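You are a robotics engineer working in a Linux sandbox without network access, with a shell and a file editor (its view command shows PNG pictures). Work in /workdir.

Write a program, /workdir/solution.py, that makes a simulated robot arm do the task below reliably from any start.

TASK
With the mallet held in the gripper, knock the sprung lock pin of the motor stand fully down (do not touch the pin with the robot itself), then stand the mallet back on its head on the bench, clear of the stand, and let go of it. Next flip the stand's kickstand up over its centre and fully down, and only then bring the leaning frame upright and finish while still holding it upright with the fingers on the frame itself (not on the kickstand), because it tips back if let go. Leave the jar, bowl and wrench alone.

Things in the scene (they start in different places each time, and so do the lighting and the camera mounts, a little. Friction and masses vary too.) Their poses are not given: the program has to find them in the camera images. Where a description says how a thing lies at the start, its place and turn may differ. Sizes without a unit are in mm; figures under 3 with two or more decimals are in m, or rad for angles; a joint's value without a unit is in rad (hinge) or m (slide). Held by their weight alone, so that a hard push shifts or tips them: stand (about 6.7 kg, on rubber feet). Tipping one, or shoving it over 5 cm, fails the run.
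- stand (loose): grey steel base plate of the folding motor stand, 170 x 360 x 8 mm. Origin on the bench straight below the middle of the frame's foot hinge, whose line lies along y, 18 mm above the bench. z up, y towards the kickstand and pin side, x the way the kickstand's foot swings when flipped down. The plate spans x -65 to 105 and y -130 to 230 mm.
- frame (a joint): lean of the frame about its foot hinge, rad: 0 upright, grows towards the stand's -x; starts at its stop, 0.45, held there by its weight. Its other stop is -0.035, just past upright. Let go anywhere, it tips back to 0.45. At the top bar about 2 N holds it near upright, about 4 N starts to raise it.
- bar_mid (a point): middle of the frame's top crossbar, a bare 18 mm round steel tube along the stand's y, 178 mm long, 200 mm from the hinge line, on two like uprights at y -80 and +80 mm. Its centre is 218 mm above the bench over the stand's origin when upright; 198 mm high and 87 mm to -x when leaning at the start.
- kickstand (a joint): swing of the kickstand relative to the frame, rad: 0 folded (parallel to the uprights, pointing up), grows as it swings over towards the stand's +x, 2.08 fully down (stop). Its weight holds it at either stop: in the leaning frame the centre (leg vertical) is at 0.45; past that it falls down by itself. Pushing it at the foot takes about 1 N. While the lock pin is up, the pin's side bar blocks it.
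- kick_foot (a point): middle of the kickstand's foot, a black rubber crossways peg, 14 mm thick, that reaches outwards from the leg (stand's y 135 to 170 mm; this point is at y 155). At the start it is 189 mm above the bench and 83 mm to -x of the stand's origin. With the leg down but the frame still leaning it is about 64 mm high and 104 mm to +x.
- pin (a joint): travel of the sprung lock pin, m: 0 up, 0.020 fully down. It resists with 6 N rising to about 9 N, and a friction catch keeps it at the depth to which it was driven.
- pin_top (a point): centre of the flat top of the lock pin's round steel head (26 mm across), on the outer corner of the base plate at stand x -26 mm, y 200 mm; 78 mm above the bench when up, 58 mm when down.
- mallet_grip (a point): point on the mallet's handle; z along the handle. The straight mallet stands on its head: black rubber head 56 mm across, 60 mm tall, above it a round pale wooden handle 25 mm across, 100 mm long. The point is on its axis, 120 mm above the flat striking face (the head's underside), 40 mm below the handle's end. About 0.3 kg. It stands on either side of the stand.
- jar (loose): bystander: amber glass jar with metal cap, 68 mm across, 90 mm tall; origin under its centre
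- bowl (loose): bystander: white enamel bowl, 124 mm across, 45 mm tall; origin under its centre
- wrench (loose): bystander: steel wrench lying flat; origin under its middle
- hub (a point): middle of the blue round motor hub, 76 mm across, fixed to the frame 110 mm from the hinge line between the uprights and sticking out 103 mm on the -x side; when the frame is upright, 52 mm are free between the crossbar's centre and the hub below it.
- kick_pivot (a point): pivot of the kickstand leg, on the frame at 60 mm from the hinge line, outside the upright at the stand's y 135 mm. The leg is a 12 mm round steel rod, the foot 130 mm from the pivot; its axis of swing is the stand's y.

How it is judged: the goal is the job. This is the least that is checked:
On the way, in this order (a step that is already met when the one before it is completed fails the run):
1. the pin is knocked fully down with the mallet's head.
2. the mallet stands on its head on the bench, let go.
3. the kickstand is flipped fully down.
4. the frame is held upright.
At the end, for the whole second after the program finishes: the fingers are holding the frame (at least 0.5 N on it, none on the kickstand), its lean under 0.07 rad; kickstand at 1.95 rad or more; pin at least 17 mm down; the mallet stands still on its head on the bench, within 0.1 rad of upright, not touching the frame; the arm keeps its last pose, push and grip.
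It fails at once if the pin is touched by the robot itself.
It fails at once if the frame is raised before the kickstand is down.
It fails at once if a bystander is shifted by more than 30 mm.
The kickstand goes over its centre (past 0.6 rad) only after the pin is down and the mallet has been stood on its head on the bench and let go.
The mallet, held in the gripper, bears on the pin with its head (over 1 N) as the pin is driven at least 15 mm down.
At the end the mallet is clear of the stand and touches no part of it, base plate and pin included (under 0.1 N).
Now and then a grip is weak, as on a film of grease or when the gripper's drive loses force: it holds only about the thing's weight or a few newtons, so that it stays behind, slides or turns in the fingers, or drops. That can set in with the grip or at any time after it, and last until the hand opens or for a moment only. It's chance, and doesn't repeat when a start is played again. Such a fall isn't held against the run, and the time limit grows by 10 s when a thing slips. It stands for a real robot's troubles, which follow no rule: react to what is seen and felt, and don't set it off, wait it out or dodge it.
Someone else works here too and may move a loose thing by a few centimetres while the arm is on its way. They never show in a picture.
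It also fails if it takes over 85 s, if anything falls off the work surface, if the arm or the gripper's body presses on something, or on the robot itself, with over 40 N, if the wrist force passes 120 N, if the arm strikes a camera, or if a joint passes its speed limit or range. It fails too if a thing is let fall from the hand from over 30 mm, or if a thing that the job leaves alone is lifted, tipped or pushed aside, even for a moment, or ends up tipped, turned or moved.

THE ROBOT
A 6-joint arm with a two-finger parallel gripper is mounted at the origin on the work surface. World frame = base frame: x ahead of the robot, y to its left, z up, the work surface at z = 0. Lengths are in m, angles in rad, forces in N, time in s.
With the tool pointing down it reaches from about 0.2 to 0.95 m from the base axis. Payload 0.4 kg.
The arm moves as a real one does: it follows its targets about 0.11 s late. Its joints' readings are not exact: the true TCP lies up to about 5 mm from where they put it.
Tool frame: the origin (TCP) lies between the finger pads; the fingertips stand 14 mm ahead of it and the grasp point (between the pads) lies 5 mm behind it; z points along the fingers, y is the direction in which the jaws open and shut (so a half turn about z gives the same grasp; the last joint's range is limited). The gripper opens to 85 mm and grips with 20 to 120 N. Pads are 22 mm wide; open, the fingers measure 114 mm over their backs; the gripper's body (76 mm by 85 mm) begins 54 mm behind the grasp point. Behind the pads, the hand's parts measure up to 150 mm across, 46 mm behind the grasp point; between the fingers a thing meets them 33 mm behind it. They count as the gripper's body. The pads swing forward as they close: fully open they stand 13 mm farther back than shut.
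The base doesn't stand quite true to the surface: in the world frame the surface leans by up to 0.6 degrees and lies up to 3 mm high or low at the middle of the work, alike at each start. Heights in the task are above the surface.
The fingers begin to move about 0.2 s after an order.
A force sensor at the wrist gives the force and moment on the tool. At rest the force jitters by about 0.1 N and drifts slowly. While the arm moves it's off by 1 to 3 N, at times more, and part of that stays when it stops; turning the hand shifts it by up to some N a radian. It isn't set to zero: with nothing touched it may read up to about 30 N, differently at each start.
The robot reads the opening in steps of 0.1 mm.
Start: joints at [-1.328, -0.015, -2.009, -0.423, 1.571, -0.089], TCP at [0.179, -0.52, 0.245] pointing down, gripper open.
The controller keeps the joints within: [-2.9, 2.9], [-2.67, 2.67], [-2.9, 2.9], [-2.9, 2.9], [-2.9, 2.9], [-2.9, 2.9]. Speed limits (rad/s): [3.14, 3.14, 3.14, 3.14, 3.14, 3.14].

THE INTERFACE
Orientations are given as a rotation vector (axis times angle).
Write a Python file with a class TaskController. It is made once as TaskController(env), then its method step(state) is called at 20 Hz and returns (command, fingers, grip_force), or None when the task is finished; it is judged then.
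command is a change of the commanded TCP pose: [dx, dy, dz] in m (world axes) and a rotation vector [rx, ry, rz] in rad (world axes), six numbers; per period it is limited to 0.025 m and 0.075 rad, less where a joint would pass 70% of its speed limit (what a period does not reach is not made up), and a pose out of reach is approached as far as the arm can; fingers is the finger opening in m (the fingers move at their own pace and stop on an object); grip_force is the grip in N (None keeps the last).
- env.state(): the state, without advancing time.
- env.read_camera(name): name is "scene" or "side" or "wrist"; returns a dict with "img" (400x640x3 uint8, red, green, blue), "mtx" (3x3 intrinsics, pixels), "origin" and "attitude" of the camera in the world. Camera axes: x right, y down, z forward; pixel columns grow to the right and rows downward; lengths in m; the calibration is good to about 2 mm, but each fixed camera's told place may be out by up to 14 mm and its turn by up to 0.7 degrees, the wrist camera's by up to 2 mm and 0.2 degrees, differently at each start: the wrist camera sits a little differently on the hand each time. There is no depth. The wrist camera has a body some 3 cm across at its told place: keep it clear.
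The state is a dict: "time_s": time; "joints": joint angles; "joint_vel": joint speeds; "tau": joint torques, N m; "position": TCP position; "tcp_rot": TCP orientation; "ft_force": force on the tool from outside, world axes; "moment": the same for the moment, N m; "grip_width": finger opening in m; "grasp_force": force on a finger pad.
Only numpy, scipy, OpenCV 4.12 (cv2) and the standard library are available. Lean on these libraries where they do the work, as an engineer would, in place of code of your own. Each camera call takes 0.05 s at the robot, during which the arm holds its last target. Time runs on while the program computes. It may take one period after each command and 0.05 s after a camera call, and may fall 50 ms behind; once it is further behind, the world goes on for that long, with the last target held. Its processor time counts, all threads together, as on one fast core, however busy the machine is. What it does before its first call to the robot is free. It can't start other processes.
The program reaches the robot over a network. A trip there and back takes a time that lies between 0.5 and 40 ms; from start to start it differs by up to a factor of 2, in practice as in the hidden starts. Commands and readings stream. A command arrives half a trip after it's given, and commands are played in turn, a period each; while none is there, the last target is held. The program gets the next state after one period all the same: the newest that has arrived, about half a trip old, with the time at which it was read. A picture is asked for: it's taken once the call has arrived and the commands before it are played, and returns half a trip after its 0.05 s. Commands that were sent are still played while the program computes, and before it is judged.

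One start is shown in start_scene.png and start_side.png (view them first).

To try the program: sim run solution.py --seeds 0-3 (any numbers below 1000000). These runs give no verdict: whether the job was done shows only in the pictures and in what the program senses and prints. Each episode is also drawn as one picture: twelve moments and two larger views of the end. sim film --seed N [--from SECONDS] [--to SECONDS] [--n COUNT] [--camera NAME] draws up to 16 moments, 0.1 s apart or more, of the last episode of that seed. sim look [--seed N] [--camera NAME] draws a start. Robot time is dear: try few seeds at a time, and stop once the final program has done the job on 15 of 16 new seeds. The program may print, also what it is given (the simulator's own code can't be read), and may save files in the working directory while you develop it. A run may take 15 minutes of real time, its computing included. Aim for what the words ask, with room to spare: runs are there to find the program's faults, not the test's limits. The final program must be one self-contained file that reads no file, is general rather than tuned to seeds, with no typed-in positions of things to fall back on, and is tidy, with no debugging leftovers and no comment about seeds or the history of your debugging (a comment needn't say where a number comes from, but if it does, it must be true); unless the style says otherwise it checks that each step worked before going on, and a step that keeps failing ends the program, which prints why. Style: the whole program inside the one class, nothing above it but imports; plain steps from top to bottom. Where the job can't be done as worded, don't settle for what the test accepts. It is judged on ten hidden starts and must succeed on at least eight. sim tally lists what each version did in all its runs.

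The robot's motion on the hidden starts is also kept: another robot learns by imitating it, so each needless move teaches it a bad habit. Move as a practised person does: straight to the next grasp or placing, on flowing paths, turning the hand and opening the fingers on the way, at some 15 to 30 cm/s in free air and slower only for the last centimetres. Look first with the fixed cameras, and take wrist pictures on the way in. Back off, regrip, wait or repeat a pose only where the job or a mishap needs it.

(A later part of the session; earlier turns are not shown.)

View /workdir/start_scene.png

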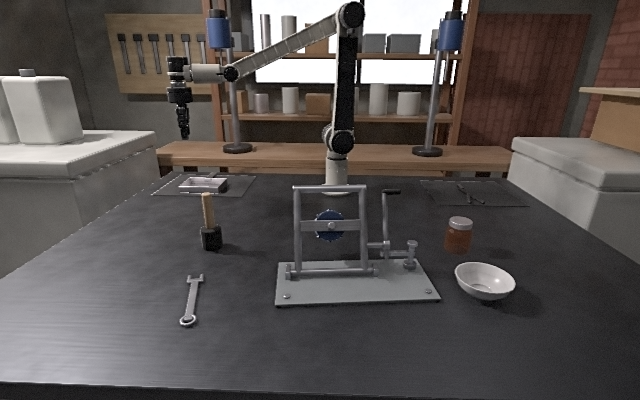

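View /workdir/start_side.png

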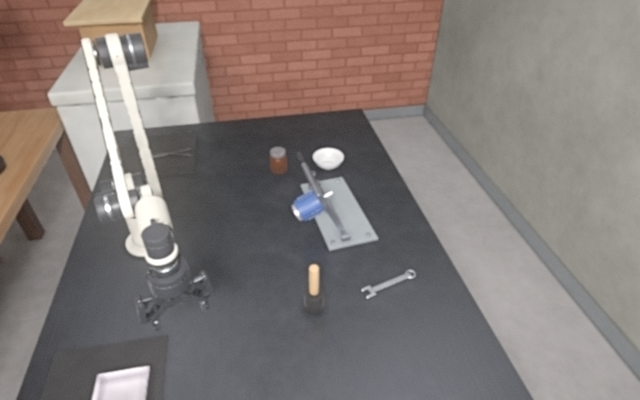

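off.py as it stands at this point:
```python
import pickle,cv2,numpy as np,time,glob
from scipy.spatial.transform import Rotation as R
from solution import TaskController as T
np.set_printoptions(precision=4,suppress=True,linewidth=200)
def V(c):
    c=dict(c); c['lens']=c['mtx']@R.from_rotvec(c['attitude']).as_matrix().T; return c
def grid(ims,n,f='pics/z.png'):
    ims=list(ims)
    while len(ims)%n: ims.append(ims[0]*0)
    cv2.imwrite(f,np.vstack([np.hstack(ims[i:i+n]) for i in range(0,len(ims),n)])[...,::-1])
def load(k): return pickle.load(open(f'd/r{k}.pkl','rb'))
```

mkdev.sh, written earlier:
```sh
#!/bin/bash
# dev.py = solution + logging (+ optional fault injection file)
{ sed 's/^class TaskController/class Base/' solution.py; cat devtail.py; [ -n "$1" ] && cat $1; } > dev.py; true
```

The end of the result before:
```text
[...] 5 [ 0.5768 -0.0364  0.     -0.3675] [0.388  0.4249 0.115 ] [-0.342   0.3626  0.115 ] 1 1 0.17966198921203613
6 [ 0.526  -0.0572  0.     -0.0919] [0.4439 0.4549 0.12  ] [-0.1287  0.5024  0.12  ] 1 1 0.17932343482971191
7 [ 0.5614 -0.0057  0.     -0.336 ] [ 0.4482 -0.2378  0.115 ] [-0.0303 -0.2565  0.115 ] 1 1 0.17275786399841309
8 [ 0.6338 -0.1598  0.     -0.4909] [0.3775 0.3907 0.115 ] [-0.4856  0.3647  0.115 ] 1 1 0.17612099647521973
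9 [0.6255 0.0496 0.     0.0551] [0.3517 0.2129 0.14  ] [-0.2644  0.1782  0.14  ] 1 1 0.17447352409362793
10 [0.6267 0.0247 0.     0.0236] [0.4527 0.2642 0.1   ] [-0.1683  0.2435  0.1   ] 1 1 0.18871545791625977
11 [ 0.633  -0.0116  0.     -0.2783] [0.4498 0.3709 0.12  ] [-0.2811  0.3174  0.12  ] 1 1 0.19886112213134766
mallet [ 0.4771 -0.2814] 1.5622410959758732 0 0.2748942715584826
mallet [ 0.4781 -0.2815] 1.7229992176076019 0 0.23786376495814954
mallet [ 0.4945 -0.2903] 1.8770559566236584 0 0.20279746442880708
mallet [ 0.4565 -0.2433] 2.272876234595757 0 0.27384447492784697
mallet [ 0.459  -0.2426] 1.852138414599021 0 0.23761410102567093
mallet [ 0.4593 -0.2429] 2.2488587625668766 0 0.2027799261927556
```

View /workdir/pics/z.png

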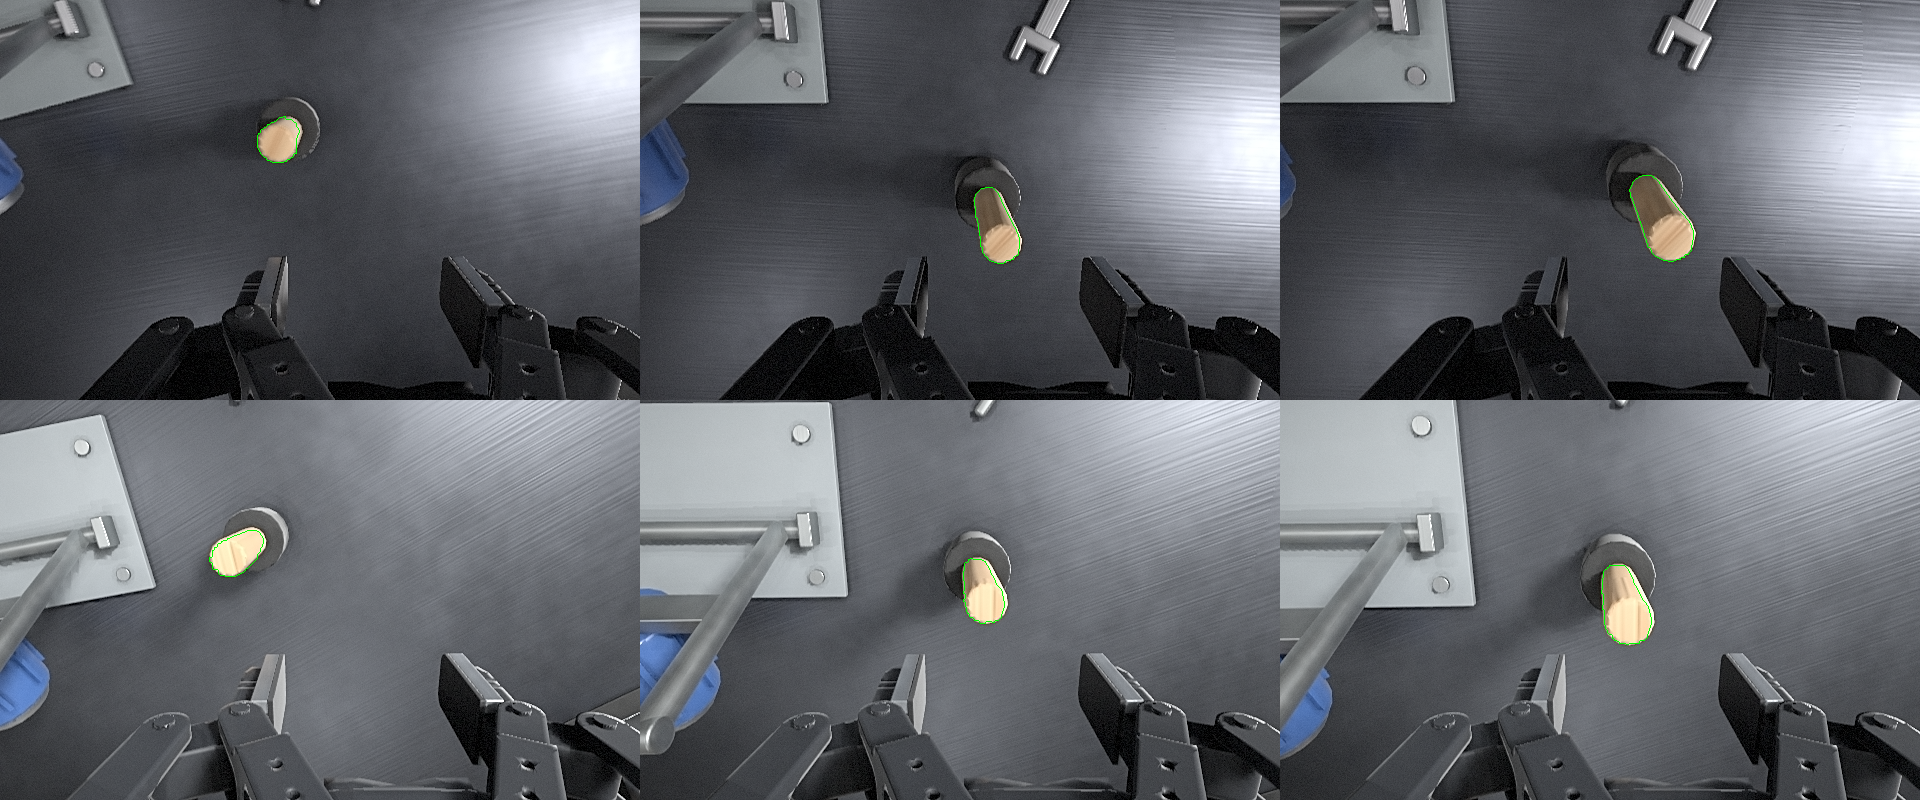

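```bash
cd /workdir; ./mkdev.sh; sim run dev.py --seeds 3,10
```

```text
seed 3: ran (22.38 s, 0.17 s of it while the program computed)
  peaks (forces smoothed over 0.04 s; joint_speed as a share of its limit): {'wrist_N': 17.31, 'joint_speed': 0.54}; upsets: ['mallet was moved 25 mm at 3.5 s']
  printed:
    mallet [0.44348843 0.41554014] 1.2083426933117194 3.725 0.24795289951246646
    mallet [0.44484693 0.41450126] 1.7778907604111387 4.45 0.20057023687154657
    track [ 0.5676 -0.1278  0.     -0.3255] 0.24490206
    track [ 0.5676 -0.1278  0.     -0.3255] 0.26205626
    track [ 0.5668 -0.1263  0.     -0.336 ] 0.27294964
    track [ 0.5661 -0.127   0.     -0.3255] 0.38484007
    Done: the frame is held upright.
    LOG 36393
seed 10: ran (23.17 s, 0.17 s of it while the program computed)
  peaks (forces smoothed over 0.04 s; joint_speed as a share of its limit): {'wrist_N': 16.26, 'joint_speed': 0.53}
  printed:
    mallet [0.38122502 0.36700054] 1.4060868928588572 3.6667 0.24771671088879477
    mallet [0.38297359 0.36719159] 2.367831530342764 4.3917 0.20009295415696626
    track [ 0.6342 -0.177   0.     -0.4935] 0.23314376
    track [ 0.6357 -0.177   0.     -0.4935] 0.2624451
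    track [ 0.6335 -0.177   0.     -0.4935] 0.2768626
    track [ 0.6312 -0.1785  0.     -0.4988] 0.3635089
    Done: the frame is held upright.
    LOG 35674
seed 3 drawn, picture: /workdir/pics/film_16_3.png
seed 10 drawn, picture: /workdir/pics/film_16_10.png
2 run
```

View /workdir/pics/film_16_3.png

```bash
cd /workdir; cat > lg.py <<'E'
from off import *
import sys
log,pics=load(sys.argv[1]);a,b=float(sys.argv[2]),float(sys.argv[3]);n=int(sys.argv[4]) if len(sys.argv)>4 else 1
f0=log[0][0]['ft_force']
for st,p,ph,dt,fg in log[::n]:
    if a<=st['time_s']<=b: print('%.2f'%st['time_s'],(st['position']*1e3).round(1),((st['position']-p)*1e3).round(1),(st['ft_force']-f0).round(1),'w%.1f g%.0f'%(st['grip_width']*1e3,st['grasp_force']),ph,'%.0fms'%(dt*1e3) if dt>.01 else '')
E
cat > pp.py <<'E'
from off import *
import sys
log,pics=load(sys.argv[1]);ims=[]
for n,c,st,fn,S,h in pics[int(sys.argv[2]) if len(sys.argv)>2 else 0:][:18]:
    im=c['img'].copy();cv2.putText(im,'%.1f %s'%(st['time_s'],fn),(5,20),0,.6,(255,255,0),2);ims.append(im)
grid(ims,3)
E
python3 lg.py 36393 4 30 2; python3 pp.py 36393 2
```

View /workdir/pics/z.png

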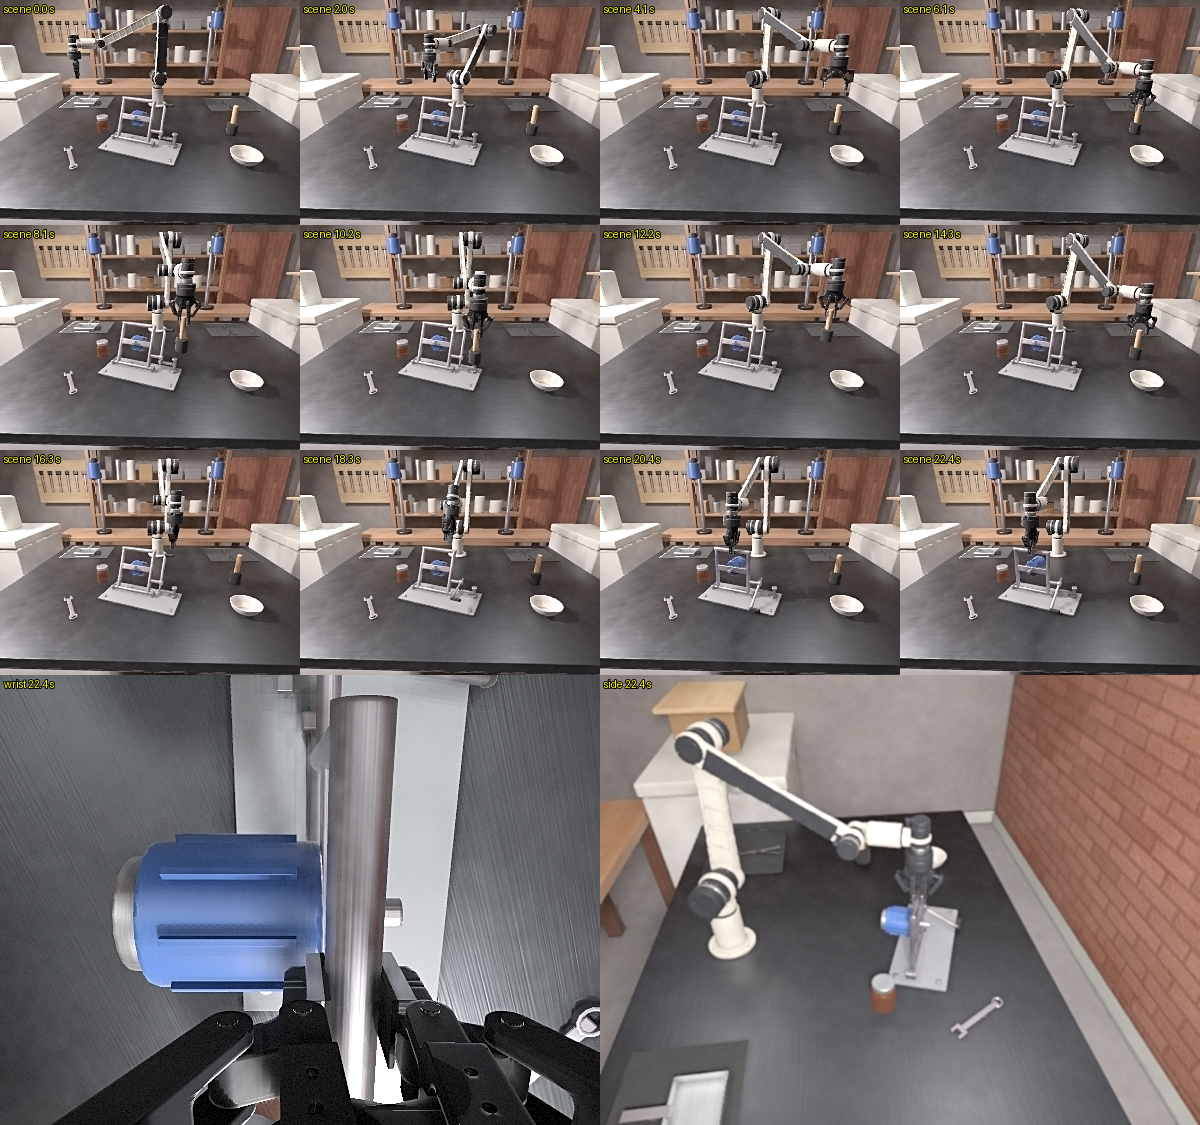

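```text
4.00 [450.9 341.3 248.4] [ -8.1 -41.8  10. ] [ 0.3 -1.2  0.4] w85.0 g0 use_mallet/pick_mallet/follow 
4.10 [455.9 365.3 244.7] [ -0.9 -29.1  19.2] [ 0.8 -0.1  0.5] w85.0 g0 use_mallet/pick_mallet/follow 
4.20 [456.2 383.9 235.1] [  3.4 -17.3  23.6] [ 1.6  0.5 -0.1] w85.0 g0 use_mallet/pick_mallet/follow 
4.30 [454.4 395.4 223.5] [  5.7 -12.1  25.8] [ 0.6 -0.1  0.2] w85.0 g0 use_mallet/pick_mallet/follow 
4.40 [451.5 403.4 211.1] [ 6.1 -9.2 24.6] [ 0.1 -0.3  0. ] w85.0 g0 use_mallet/pick_mallet/follow 
4.58 [445.3 411.9 190.3] [ 1.5 -3.1 10. ] [-0.4 -0.  -0.9] w85.0 g0 use_mallet/pick_mallet/follow 
4.68 [445.  414.1 186.2] [ 1.4 -1.4 10.5] [-0.1 -0.3 -0.2] w85.0 g0 use_mallet/pick_mallet/follow 
4.78 [444.  415.4 180.7] [ 0.1  0.1 12.3] [-0.5 -0.4 -0.3] w85.0 g0 use_mallet/pick_mallet/follow 
4.88 [444.  415.6 174.8] [-0.1  0.6 15.5] [-0.2  0.3 -0.2] w85.0 g0 use_mallet/pick_mallet/follow 
4.98 [444.  415.6 166.6] [-0.4  0.7 16.5] [-0.6 -0.1 -0.7] w85.0 g0 use_mallet/pick_mallet/follow 
5.08 [443.9 415.5 157.3] [-0.7  0.8 15.7] [ 0.3 -0.6 -0.2] w85.0 g0 use_mallet/pick_mallet/follow 
5.18 [443.9 415.4 148.1] [-0.9  0.8 12.1] [-0.3 -0.4 -0.7] w85.0 g0 use_mallet/pick_mallet/follow 
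5.28 [444.1 415.  140.3] [-0.8  0.5  6.1] [-0.1 -0.3 -1.1] w85.0 g0 use_mallet/pick_mallet/close_on/until 
5.38 [444.3 414.8 135.7] [-0.5  0.3  1.7] [ 0.2 -0.4 -0.6] w85.0 g0 use_mallet/pick_mallet/close_on/until 
5.48 [444.7 414.7 134.5] [-0.2  0.2  0.5] [ 0.1 -0.3 -0.4] w82.6 g0 use_mallet/pick_mallet/close_on/until 
5.58 [444.9 414.7 134.4] [0.1 0.2 0.4] [ 0.1 -0.2 -0.4] w69.4 g0 use_mallet/pick_mallet/close_on/until 
5.68 [445.  414.7 134.5] [0.2 0.2 0.5] [ 0.1 -0.3 -0.4] w54.9 g0 use_mallet/pick_mallet/close_on/until 
5.78 [445.  414.6 134.4] [0.2 0.1 0.4] [ 0.3 -0.3 -0.3] w39.5 g0 use_mallet/pick_mallet/close_on/until 
5.88 [445.2 414.5 134.5] [ 0.4 -0.   0.2] [-3.6 -2.7  8.4] w23.9 g44 use_mallet/knock_pin/carry/follow 
6.06 [445.5 414.5 134.6] [ 0.6 -0.  -4.8] [-0.7 -0.5  1.5] w23.2 g68 use_mallet/knock_pin/carry/follow 
6.16 [445.  414.2 134.7] [  0.2  -0.3 -20.3] [ 1.5  1.5 -0.5] w23.1 g68 use_mallet/knock_pin/carry/follow 
6.26 [441.9 411.4 137.3] [ -2.9  -3.1 -41.4] [-0.9  0.2 -5.6] w23.1 g69 use_mallet/knock_pin/carry/follow 
6.36 [442.1 411.4 154.2] [ -2.9  -2.8 -50.1] [-0.   0.8 -4.6] w23.1 g69 use_mallet/knock_pin/carry/follow 
6.46 [443.1 412.  178.5] [ -4.4   2.8 -49.5] [ 0.4 -0.5 -3.2] w23.1 g69 use_mallet/knock_pin/carry/follow 
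6.56 [443.5 411.8 203.9] [-11.3  17.6 -39.7] [-1.4  1.7 -2.7] w23.1 g69 use_mallet/knock_pin/carry/follow 
6.66 [447.8 404.3 225.9] [-18.3  33.2 -22.8] [-0.8  2.1 -2.6] w23.1 g69 use_mallet/knock_pin/carry/follow 
6.76 [456.3 387.8 239.2] [-21.9  41.4  -9.8] [-0.2  1.1 -2.5] w23.1 g69 use_mallet/knock_pin/carry/follow 
6.86 [469.  365.9 246.2] [-21.3  44.3  -2.8] [ 0.   1.1 -2.9] w23.1 g69 use_mallet/knock_pin/carry/follow 
6.96 [481.1 341.3 247. ] [-21.4  44.5  -2. ] [-0.1  0.7 -3.4] w23.1 g69 use_mallet/knock_pin/carry/follow 
7.06 [493.2 316.3 246.8] [-21.4  44.3  -2.2] [ 0.3 -0.2 -2.9] w23.1 g69 use_mallet/knock_pin/carry/follow 
7.16 [505.3 291.5 246.7] [-21.5  44.3  -2.3] [-0.3 -0.3 -3.6] w23.1 g69 use_mallet/knock_pin/carry/follow 
7.26 [517.4 266.7 246.7] [-21.5  44.2  -2.3] [-0.3 -0.1 -3.6] w23.1 g69 use_mallet/knock_pin/carry/follow 
7.36 [529.3 241.9 246.7] [-21.7  44.2  -2.3] [-0.2 -0.3 -3.3] w23.1 g69 use_mallet/knock_pin/carry/follow 
7.46 [540.2 216.7 246.4] [-22.9  43.8  -2.6] [-0.2  0.1 -2.8] w23.1 g69 use_mallet/knock_pin/carry/follow 
7.56 [551.5 191.9 245.7] [-23.8  43.7  -3.3] [ 0.5 -0.7 -3.6] w23.1 g69 use_mallet/knock_pin/carry/follow 
7.66 [563.6 167.2 245.8] [-23.8  43.9  -3.2] [-0.9 -0.6 -3.3] w23.1 g69 use_mallet/knock_pin/carry/follow 
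7.84 [583.4 123.5 246. ] [-15.4  24.5  -2.2] [ 0.4 -8.  -3.2] w23.1 g69 use_mallet/knock_pin/follow 33ms
8.03 [592.8 109.1 247.6] [-13.2  29.    4.1] [-0.9 -1.1 -2.1] w23.1 g69 use_mallet/knock_pin/follow 
8.12 [599.8  95.4 246.2] [-7.8 24.1 11.2] [-0.1 -0.6 -2.2] w23.1 g69 use_mallet/knock_pin/follow 
8.22 [606.1  75.8 241.2] [-0.9  5.8 15. ] [-0.2 -4.5 -3.9] w23.1 g69 use_mallet/knock_pin/follow 
8.32 [609.1  69.8 235.4] [ 2.2 -0.2 16.7] [ 0.4 -1.4 -2.4] w23.1 g69 use_mallet/knock_pin/follow 
8.43 [608.2  69.  226.1] [ 1.3 -1.  14.8] [-0.3 -0.9 -3.3] w23.1 g69 use_mallet/knock_pin/follow 
8.53 [607.7  69.5 217.8] [ 0.7 -0.5 12.4] [ 0.1 -0.2 -3.5] w23.1 g69 use_mallet/knock_pin/follow 
8.62 [607.4  70.3 210.8] [0.5 0.3 8.3] [-1.3 -0.1  0.7] w23.1 g69 use_mallet/knock_pin/follow 
8.72 [608.   70.5 207.5] [1.1 0.5 6.7] [-2.4 -0.7  2.7] w23.1 g69 use_mallet/knock_pin/press 
8.82 [607.9  70.4 204.5] [1.  0.4 4.9] [-2.5 -0.3  3. ] w23.1 g69 use_mallet/knock_pin/press 
8.93 [607.8  70.5 202.5] [0.9 0.4 4.1] [-1.9 -0.6  3.3] w23.1 g69 use_mallet/knock_pin/press 
9.03 [607.7  70.5 200.9] [0.8 0.5 3.7] [-1.3 -0.4  3.6] w23.1 g69 use_mallet/knock_pin/press 
9.12 [607.6  70.5 199.5] [0.7 0.5 3.5] [-1.2 -0.6  3.8] w23.1 g69 use_mallet/knock_pin/press 
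9.22 [607.5  70.5 198.1] [0.6 0.5 3.3] [-1.3 -0.4  4. ] w23.1 g69 use_mallet/knock_pin/press 
9.32 [607.5  70.5 196.7] [0.6 0.5 3.1] [-1.3 -0.5  4.2] w23.1 g69 use_mallet/knock_pin/press 
9.43 [607.4  70.5 195.4] [0.5 0.5 3. ] [-1.  -0.4  4.3] w23.1 g70 use_mallet/knock_pin/press 
9.53 [607.4  70.6 194.1] [0.5 0.5 2.9] [-0.6 -0.5  4.7] w23.1 g70 use_mallet/knock_pin/press 
9.62 [607.3  70.6 192.8] [0.4 0.5 2.8] [-0.4 -0.3  4.8] w23.1 g70 use_mallet/knock_pin/press 
9.72 [607.3  70.6 191.6] [0.4 0.5 2.8] [-0.3 -0.4  4.9] w23.1 g70 use_mallet/knock_pin/press 
9.82 [607.8  70.4 191.5] [0.9 0.4 3.9] [-2.3 -0.7  9.3] w23.1 g70 use_mallet/knock_pin/press 
9.93 [608.3  70.3 191.4] [1.4 0.2 5. ] [-3.9 -0.9 12.5] w23.1 g70 use_mallet/knock_pin/press 
10.11 [609.   70.1 191.3] [2.1 0.1 3.2] [-6.  -0.8 16. ] w23.1 g71 use_mallet/stand_mallet/follow 
10.21 [609.   70.1 191.4] [ 2.1  0.1 -6.2] [-6.  -0.9 16. ] w23.1 g71 use_mallet/stand_mallet/follow 
10.31 [607.5  70.4 191.5] [  0.6   0.4 -24.9] [ 0.  -0.5  4.6] w23.1 g70 use_mallet/stand_mallet/follow 
10.41 [602.3  70.9 193.9] [ -4.6   0.8 -41.4] [-1.4 -0.  -6.5] w23.1 g69 use_mallet/stand_mallet/follow 
10.51 [602.2  71.5 210.2] [ -4.7   1.4 -34.4] [-0.9  0.5 -2.9] w23.1 g69 use_mallet/stand_mallet/follow 
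10.61 [603.7  71.1 227.5] [ -3.2   1.  -18.9] [ 0.  -0.8 -2.5] w23.1 g69 use_mallet/stand_mallet/follow 
10.87 [605.4  70.9 242.2] [-0.7 -0.9 -4.2] [-0.2 -0.2 -3.1] w23.1 g69 use_mallet/stand_mallet/follow 
10.97 [605.8  70.7 243.9] [  4.2 -10.8  -2.6] [-0.1 -0.  -3.3] w23.1 g69 use_mallet/stand_mallet/follow 
11.07 [605.5  71.  246.3] [ 13.2 -30.1  -0.4] [ 0.7 -1.3 -4. ] w23.1 g69 use_mallet/stand_mallet/follow 
11.17 [600.7  83.6 248.7] [ 19.8 -41.8   1.9] [ 0.2 -0.8 -3.4] w23.1 g69 use_mallet/stand_mallet/follow 
11.27 [590.7 105.  248.4] [ 21.4 -45.    1.4] [-0.3 -0.6 -4.1] w23.1 g69 use_mallet/stand_mallet/follow 
11.37 [579.4 129.5 248.5] [ 21.7 -45.1   1.3] [ 0.4 -0.1 -2.7] w23.1 g69 use_mallet/stand_mallet/follow 
11.47 [567.9 154.7 248.8] [ 21.7 -44.5   1.4] [-0.9 -0.5 -3.7] w23.1 g69 use_mallet/stand_mallet/follow 
11.57 [556.1 180.4 249. ] [ 21.5 -43.5   1.4] [-0.8  0.7 -3. ] w23.1 g69 use_mallet/stand_mallet/follow 
11.67 [544.1 206.3 249.2] [ 21.1 -42.2   1.5] [ 0.2 -0.6 -3.7] w23.1 g69 use_mallet/stand_mallet/follow 
11.77 [532.3 231.4 249.5] [ 20.8 -41.7   1.5] [-0.5 -0.7 -3.4] w23.1 g69 use_mallet/stand_mallet/follow 
11.87 [520.7 255.7 249.7] [ 20.9 -42.    1.5] [ 1.6  0.4 -3.8] w23.1 g69 use_mallet/stand_mallet/follow 
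11.97 [508.1 279.9 249.6] [ 19.9 -42.3   1.3] [ 0.   0.  -3.6] w23.1 g69 use_mallet/stand_mallet/follow 
12.07 [495.5 304.2 249.2] [ 18.8 -42.6   0.7] [-0.3 -0.8 -3.9] w23.1 g69 use_mallet/stand_mallet/follow 
12.17 [483.9 328.8 249.6] [ 18.8 -42.7   1.2] [-0.2 -0.2 -2.9] w23.1 g69 use_mallet/stand_mallet/follow 
12.27 [472.4 353.3 250. ] [ 18.  -41.    5.3] [-0.1  0.2 -2.7] w23.1 g69 use_mallet/stand_mallet/follow 
12.37 [460.8 377.3 249. ] [ 13.5 -31.9  16. ] [-0.6  0.1 -2.9] w23.1 g69 use_mallet/stand_mallet/follow 
12.47 [451.  397.9 243.1] [  6.  -16.3  28.2] [-1.   0.7 -2.8] w23.1 g69 use_mallet/stand_mallet/follow 
12.57 [446.7 411.3 232.2] [ 1.8 -3.2 36.7] [ 0.4  0.8 -2. ] w23.1 g69 use_mallet/stand_mallet/follow 
12.67 [445.1 415.9 214.8] [ 0.3  1.4 38.8] [-0.2  0.6 -2.7] w23.1 g69 use_mallet/stand_mallet/follow 
12.77 [444.8 416.5 195.1] [-0.   2.  37.1] [-0.3 -0.4 -3.2] w23.1 g69 use_mallet/stand_mallet/follow 
12.87 [444.9 416.6 175.8] [ 0.   2.1 29.7] [-0.3 -0.  -3.7] w23.1 g69 use_mallet/stand_mallet/follow 
12.97 [444.6 416.3 159.2] [-0.3  1.8 17.7] [ 1.  -0.2 -4.1] w23.1 g69 use_mallet/stand_mallet/press 
13.07 [444.5 416.1 148.9] [-0.3  1.6  9.2] [-0.1 -0.2 -3.8] w23.1 g69 use_mallet/stand_mallet/press 
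13.17 [444.6 416.  143.9] [-0.2  1.5  5.7] [-0.3 -0.  -3.4] w23.1 g69 use_mallet/stand_mallet/press 
13.27 [444.7 415.9 141.4] [-0.2  1.4  4.6] [-0.6 -0.5 -3.6] w23.1 g69 use_mallet/stand_mallet/press 
13.37 [444.6 415.7 139.3] [-0.3  1.2  4. ] [ 0.1 -0.2 -3.2] w23.1 g69 use_mallet/stand_mallet/press 
13.47 [444.6 415.3 137.3] [-0.2  0.8  3.5] [ 0.  -0.1 -3.1] w23.1 g69 use_mallet/stand_mallet/press 
13.57 [444.8 415.  135.5] [-0.1  0.5  3.2] [-0.3  0.  -3.6] w23.1 g69 use_mallet/stand_mallet/press 
13.67 [445.3 415.  134.7] [0.5 0.5 2.4] [-2.5 -2.1  3.3] w23.1 g70 use_mallet/stand_mallet/until 
13.77 [445.7 415.1 134.7] [0.9 0.6 2.5] [-4.2 -3.2  6. ] w23.1 g70 use_mallet/stand_mallet/until 
13.87 [445.6 415.2 134.3] [0.8 0.7 2.1] [-0.   0.  -0.8] w25.6 g0 use_mallet/stand_mallet/until 
13.97 [445.5 414.8 133.4] [0.7 0.3 0.9] [-0.3 -0.1 -0.3] w40.1 g0 use_mallet/stand_mallet/follow 
14.07 [445.4 414.7 133. ] [ 0.6  0.2 -3.7] [-0.5  0.1 -0.4] w55.0 g0 use_mallet/stand_mallet/follow 
14.17 [445.1 414.4 132.8] [  0.3  -0.1 -16.3] [-0.1  0.5 -0.5] w60.0 g0 use_mallet/stand_mallet/follow 
14.27 [443.2 412.8 136. ] [ -1.6  -1.7 -32.2] [-0.8 -0.2 -2.1] w60.0 g0 use_mallet/stand_mallet/follow 
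14.37 [443.5 412.8 150.2] [ -1.4  -1.7 -38.6] [ 0.1 -0.6 -0.8] w60.0 g0 use_mallet/stand_mallet/follow 
14.55 [445.1 414.3 183.1] [ -0.    1.6 -25.9] [-0.1  0.1  0.9] w60.0 g0 flip_kickstand/follow 
14.65 [443.5 413.  192.5] [ -3.1  10.6 -33. ] [-0.4 -0.6 -1.5] w60.0 g0 flip_kickstand/follow 
14.75 [444.5 409.1 210.1] [ -5.   27.5 -23.3] [-0.4  1.8 -0.1] w60.0 g0 flip_kickstand/follow 
14.85 [447.5 397.  225.8] [-5.7 41.  -9. ] [-1.  -0.4  0.8] w60.0 g0 flip_kickstand/follow 
14.95 [451.8 376.3 234.6] [-5.1 46.3 -0.1] [-0.5  0.7  0.2] w57.6 g0 flip_kickstand/follow 
15.05 [455.4 351.  235.9] [-5.2 47.   1.3] [-1.2 -0.9 -0.4] w43.1 g0 flip_kickstand/follow 
15.15 [459.1 324.9 235.9] [-5.3 46.9  1.3] [0.6 0.4 0.8] w28.0 g0 flip_kickstand/follow 
15.25 [462.7 298.7 235.7] [-5.3 46.7  1.2] [-1.  -0.2 -0.8] w13.0 g0 flip_kickstand/follow 
15.35 [466.6 272.7 235.7] [-5.2 46.7  1.3] [-0.2  0.5 -1. ] w0.3 g0 flip_kickstand/follow 
15.45 [470.4 246.7 235.8] [-5.1 46.7  1.4] [-1.   0.2  0.2] w0.0 g0 flip_kickstand/follow 
15.55 [474.1 220.6 235.7] [-5.1 46.6  1.4] [ 0.8 -0.1 -1.2] w0.0 g0 flip_kickstand/follow 
15.65 [477.8 194.6 235.7] [-5.  46.6  1.4] [1.1 0.5 0.4] w0.0 g0 flip_kickstand/follow 
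15.75 [481.6 168.5 235.6] [-5.  46.5  1.5] [-0.1 -0.3 -0.5] w0.0 g0 flip_kickstand/follow 
15.93 [487.9 125.6 235.5] [-2.4 29.3  2.3] [ 0.3 -1.4 -0.3] w0.0 g0 flip_kickstand/follow 
16.02 [489.2 113.5 235.3] [-4.1 37.7  7.2] [-0.5  0.2 -0.8] w0.0 g0 flip_kickstand/follow 
16.12 [492.   91.8 232.9] [-3.1 25.6 15.2] [-1.  -0.7 -1.2] w0.0 g0 flip_kickstand/follow 
16.23 [495.3  72.2 228. ] [-0.5  7.3 22.7] [ 0.6 -1.1  1. ] w0.0 g0 flip_kickstand/follow 
16.32 [496.5  64.4 217.4] [ 0.3 -1.  22.4] [ 0.1 -1.1 -0.5] w0.0 g0 flip_kickstand/follow 
16.43 [496.8  62.7 205.5] [-2.1 -2.1 15.5] [-1.2 -0.7 -0.6] w0.0 g0 flip_kickstand/follow 
16.52 [497.7  63.3 196.3] [-9.1  1.3  6.8] [-0.8 -0.8 -1.1] w0.0 g0 flip_kickstand/follow 
16.62 [500.3  64.7 190.3] [-18.5   6.8   0.2] [-1.3 -0.1 -0.7] w0.0 g0 flip_kickstand/follow 
16.73 [508.4  62.1 188.4] [-23.3   8.7  -2.4] [-0.7 -0.8 -0.4] w0.0 g0 flip_kickstand/follow 
16.82 [521.3  57.8 189.8] [-23.3   9.   -1.6] [-0.1 -0.1 -1.3] w0.0 g0 flip_kickstand/follow 
16.93 [535.   53.3 191.3] [-22.6   9.   -0.7] [-1.4  1.2  0.8] w-0.0 g1 flip_kickstand/follow 
17.02 [548.1  48.6 192.1] [-22.4   8.8  -0.5] [-0.7 -0.3  0.5] w-0.0 g0 flip_kickstand/follow 
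17.12 [561.   44.  192.6] [-22.4   8.7  -0.7] [-0.4  0.2 -0.5] w-0.0 g0 flip_kickstand/follow 
17.23 [573.9  39.5 193.2] [-22.4   8.7  -1. ] [ 0.2 -0.4 -0.5] w-0.0 g0 flip_kickstand/follow 
17.32 [586.7  34.9 193.7] [-20.6   8.7  -5.5] [-0.2 -0.7 -0.9] w-0.0 g0 flip_kickstand/follow 
17.43 [598.8  30.3 195.5] [-13.1   8.1 -17.5] [-0.6 -0.7 -1.3] w0.0 g0 raise_frame/follow 
17.52 [607.5  25.7 202.5] [  1.6   9.2 -29.3] [-0.2 -0.2 -1.8] w0.0 g0 raise_frame/follow 
17.62 [609.4  20.6 215.6] [ 19.8  15.3 -29.4] [ 0.3 -0.2 -1.4] w0.0 g0 raise_frame/follow 
17.73 [603.   13.7 235.2] [ 35.1  24.2 -13.9] [2.3 0.9 1.5] w9.6 g0 raise_frame/follow 
17.82 [586.9   1.2 247.3] [41.2 28.4 -1.7] [-0.5  1.7 -0.1] w24.5 g0 raise_frame/follow 
17.93 [565.6 -14.5 250.8] [42.3 29.3  2.1] [ 0.3  0.3 -0.3] w39.5 g0 raise_frame/follow 
18.02 [543.3 -31.2 250.8] [42.1 29.4  2.7] [-0.4 -1.1  0.2] w54.4 g0 raise_frame/follow 31ms
18.28 [512.6 -54.  250.3] [30.7 22.6  5.2] [2.4 0.  0.2] w60.0 g0 raise_frame/follow 
18.38 [497.9 -65.1 249.4] [25.7 23.3 12.6] [-0.5 -0.   0.6] w60.0 g0 raise_frame/follow 
18.48 [482.8 -79.1 244.5] [ 9.  15.2 20. ] [-1.2  0.3  0.7] w60.0 g0 raise_frame/follow 
18.58 [475.6 -91.5 235.9] [-4.4  5.8 24.4] [-1.3 -0.5 -0.3] w60.0 g0 raise_frame/follow 
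18.68 [477.5 -96.8 224.3] [-7.7  2.6 23.3] [-1.  -0.  -0.7] w60.0 g0 raise_frame/follow 
18.78 [482.4 -99.4 211.8] [-5.4  1.2 16. ] [-0.4 -0.4 -0.8] w60.0 g0 raise_frame/close_on/until 
18.88 [ 485.5 -100.5  201.1] [-2.8  0.3  6.3] [-0.1 -0.2 -1.2] w60.0 g0 raise_frame/close_on/until 
18.98 [ 486.9 -101.   196. ] [-1.3 -0.3  1.2] [-0.5 -0.3 -0.7] w60.0 g0 raise_frame/close_on/until 
19.08 [ 487.7 -101.3  195.2] [-0.5 -0.5  0.4] [-0.2 -0.4 -0.6] w50.5 g0 raise_frame/close_on/until 
19.18 [ 488.  -101.3  195.3] [-0.2 -0.5  0.4] [-0.4 -0.6 -0.5] w35.6 g0 raise_frame/close_on/until 
19.28 [ 487.9 -101.1  195. ] [-0.3 -0.4  0.1] [-8.2  1.5  0.5] w20.5 g3 raise_frame/close_on/until 
19.38 [ 488.1 -101.2  195.3] [-0.8 -0.2  0.2] [-4.9  0.5  1.9] w16.6 g41 raise_frame 
19.48 [ 488.1 -101.2  195.3] [-4.1  0.9 -1.3] [-5.7  0.6  1.9] w16.6 g41 raise_frame 
19.58 [ 489.8 -101.8  196.1] [-9.2  2.6 -3.4] [-8.5  1.1  6.9] w16.6 g41 raise_frame 
19.68 [ 494.7 -103.5  198.3] [-12.9   3.8  -4.5] [-8.6  1.8  8. ] w16.6 g41 raise_frame 
19.78 [ 501.6 -105.9  201.3] [-14.8   4.3  -4.4] [-6.2 -0.7  4.1] w16.6 g41 raise_frame 
19.88 [ 509.9 -108.8  204.3] [-15.5   4.4  -3.8] [-5.6  1.   2.9] w16.6 g41 raise_frame 
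19.98 [ 518.6 -111.9  207. ] [-15.8   4.4  -2.9] [-5.1  0.2  3.2] w16.6 g41 raise_frame 
20.08 [ 527.6 -115.   209.3] [-15.9   4.4  -2.1] [-4.2  0.2  1.7] w16.6 g41 raise_frame 
20.18 [ 536.6 -118.2  211. ] [-16.    4.3  -1.3] [-3.8 -1.3  1.4] w16.6 g41 raise_frame/follow 
20.28 [ 545.7 -121.4  212.3] [-14.2   3.6  -0.5] [-3.7 -0.7  0.8] w16.6 g41 raise_frame/follow 
20.38 [ 554.2 -124.3  213.1] [-9.4  1.8  0.1] [-2.6 -1.8  0.3] w16.6 g40 raise_frame/follow 
20.48 [ 560.4 -126.5  213.4] [-3.9 -0.1  0.4] [-2.1 -1.2  0.6] w16.6 g40 raise_frame/follow 
20.58 [ 563.2 -127.5  213.5] [-1.  -1.1  0.5] [-2.1 -1.7  0.8] w16.6 g40 raise_frame/until 
20.68 [ 563.9 -127.7  213.5] [-0.3 -1.3  0.5] [-2.9 -2.7  1. ] w16.6 g40 raise_frame/until 
20.78 [ 564.  -127.7  213.5] [-0.2 -1.3  0.5] [-3.2 -3.4  1.2] w16.6 g40 raise_frame/until
```

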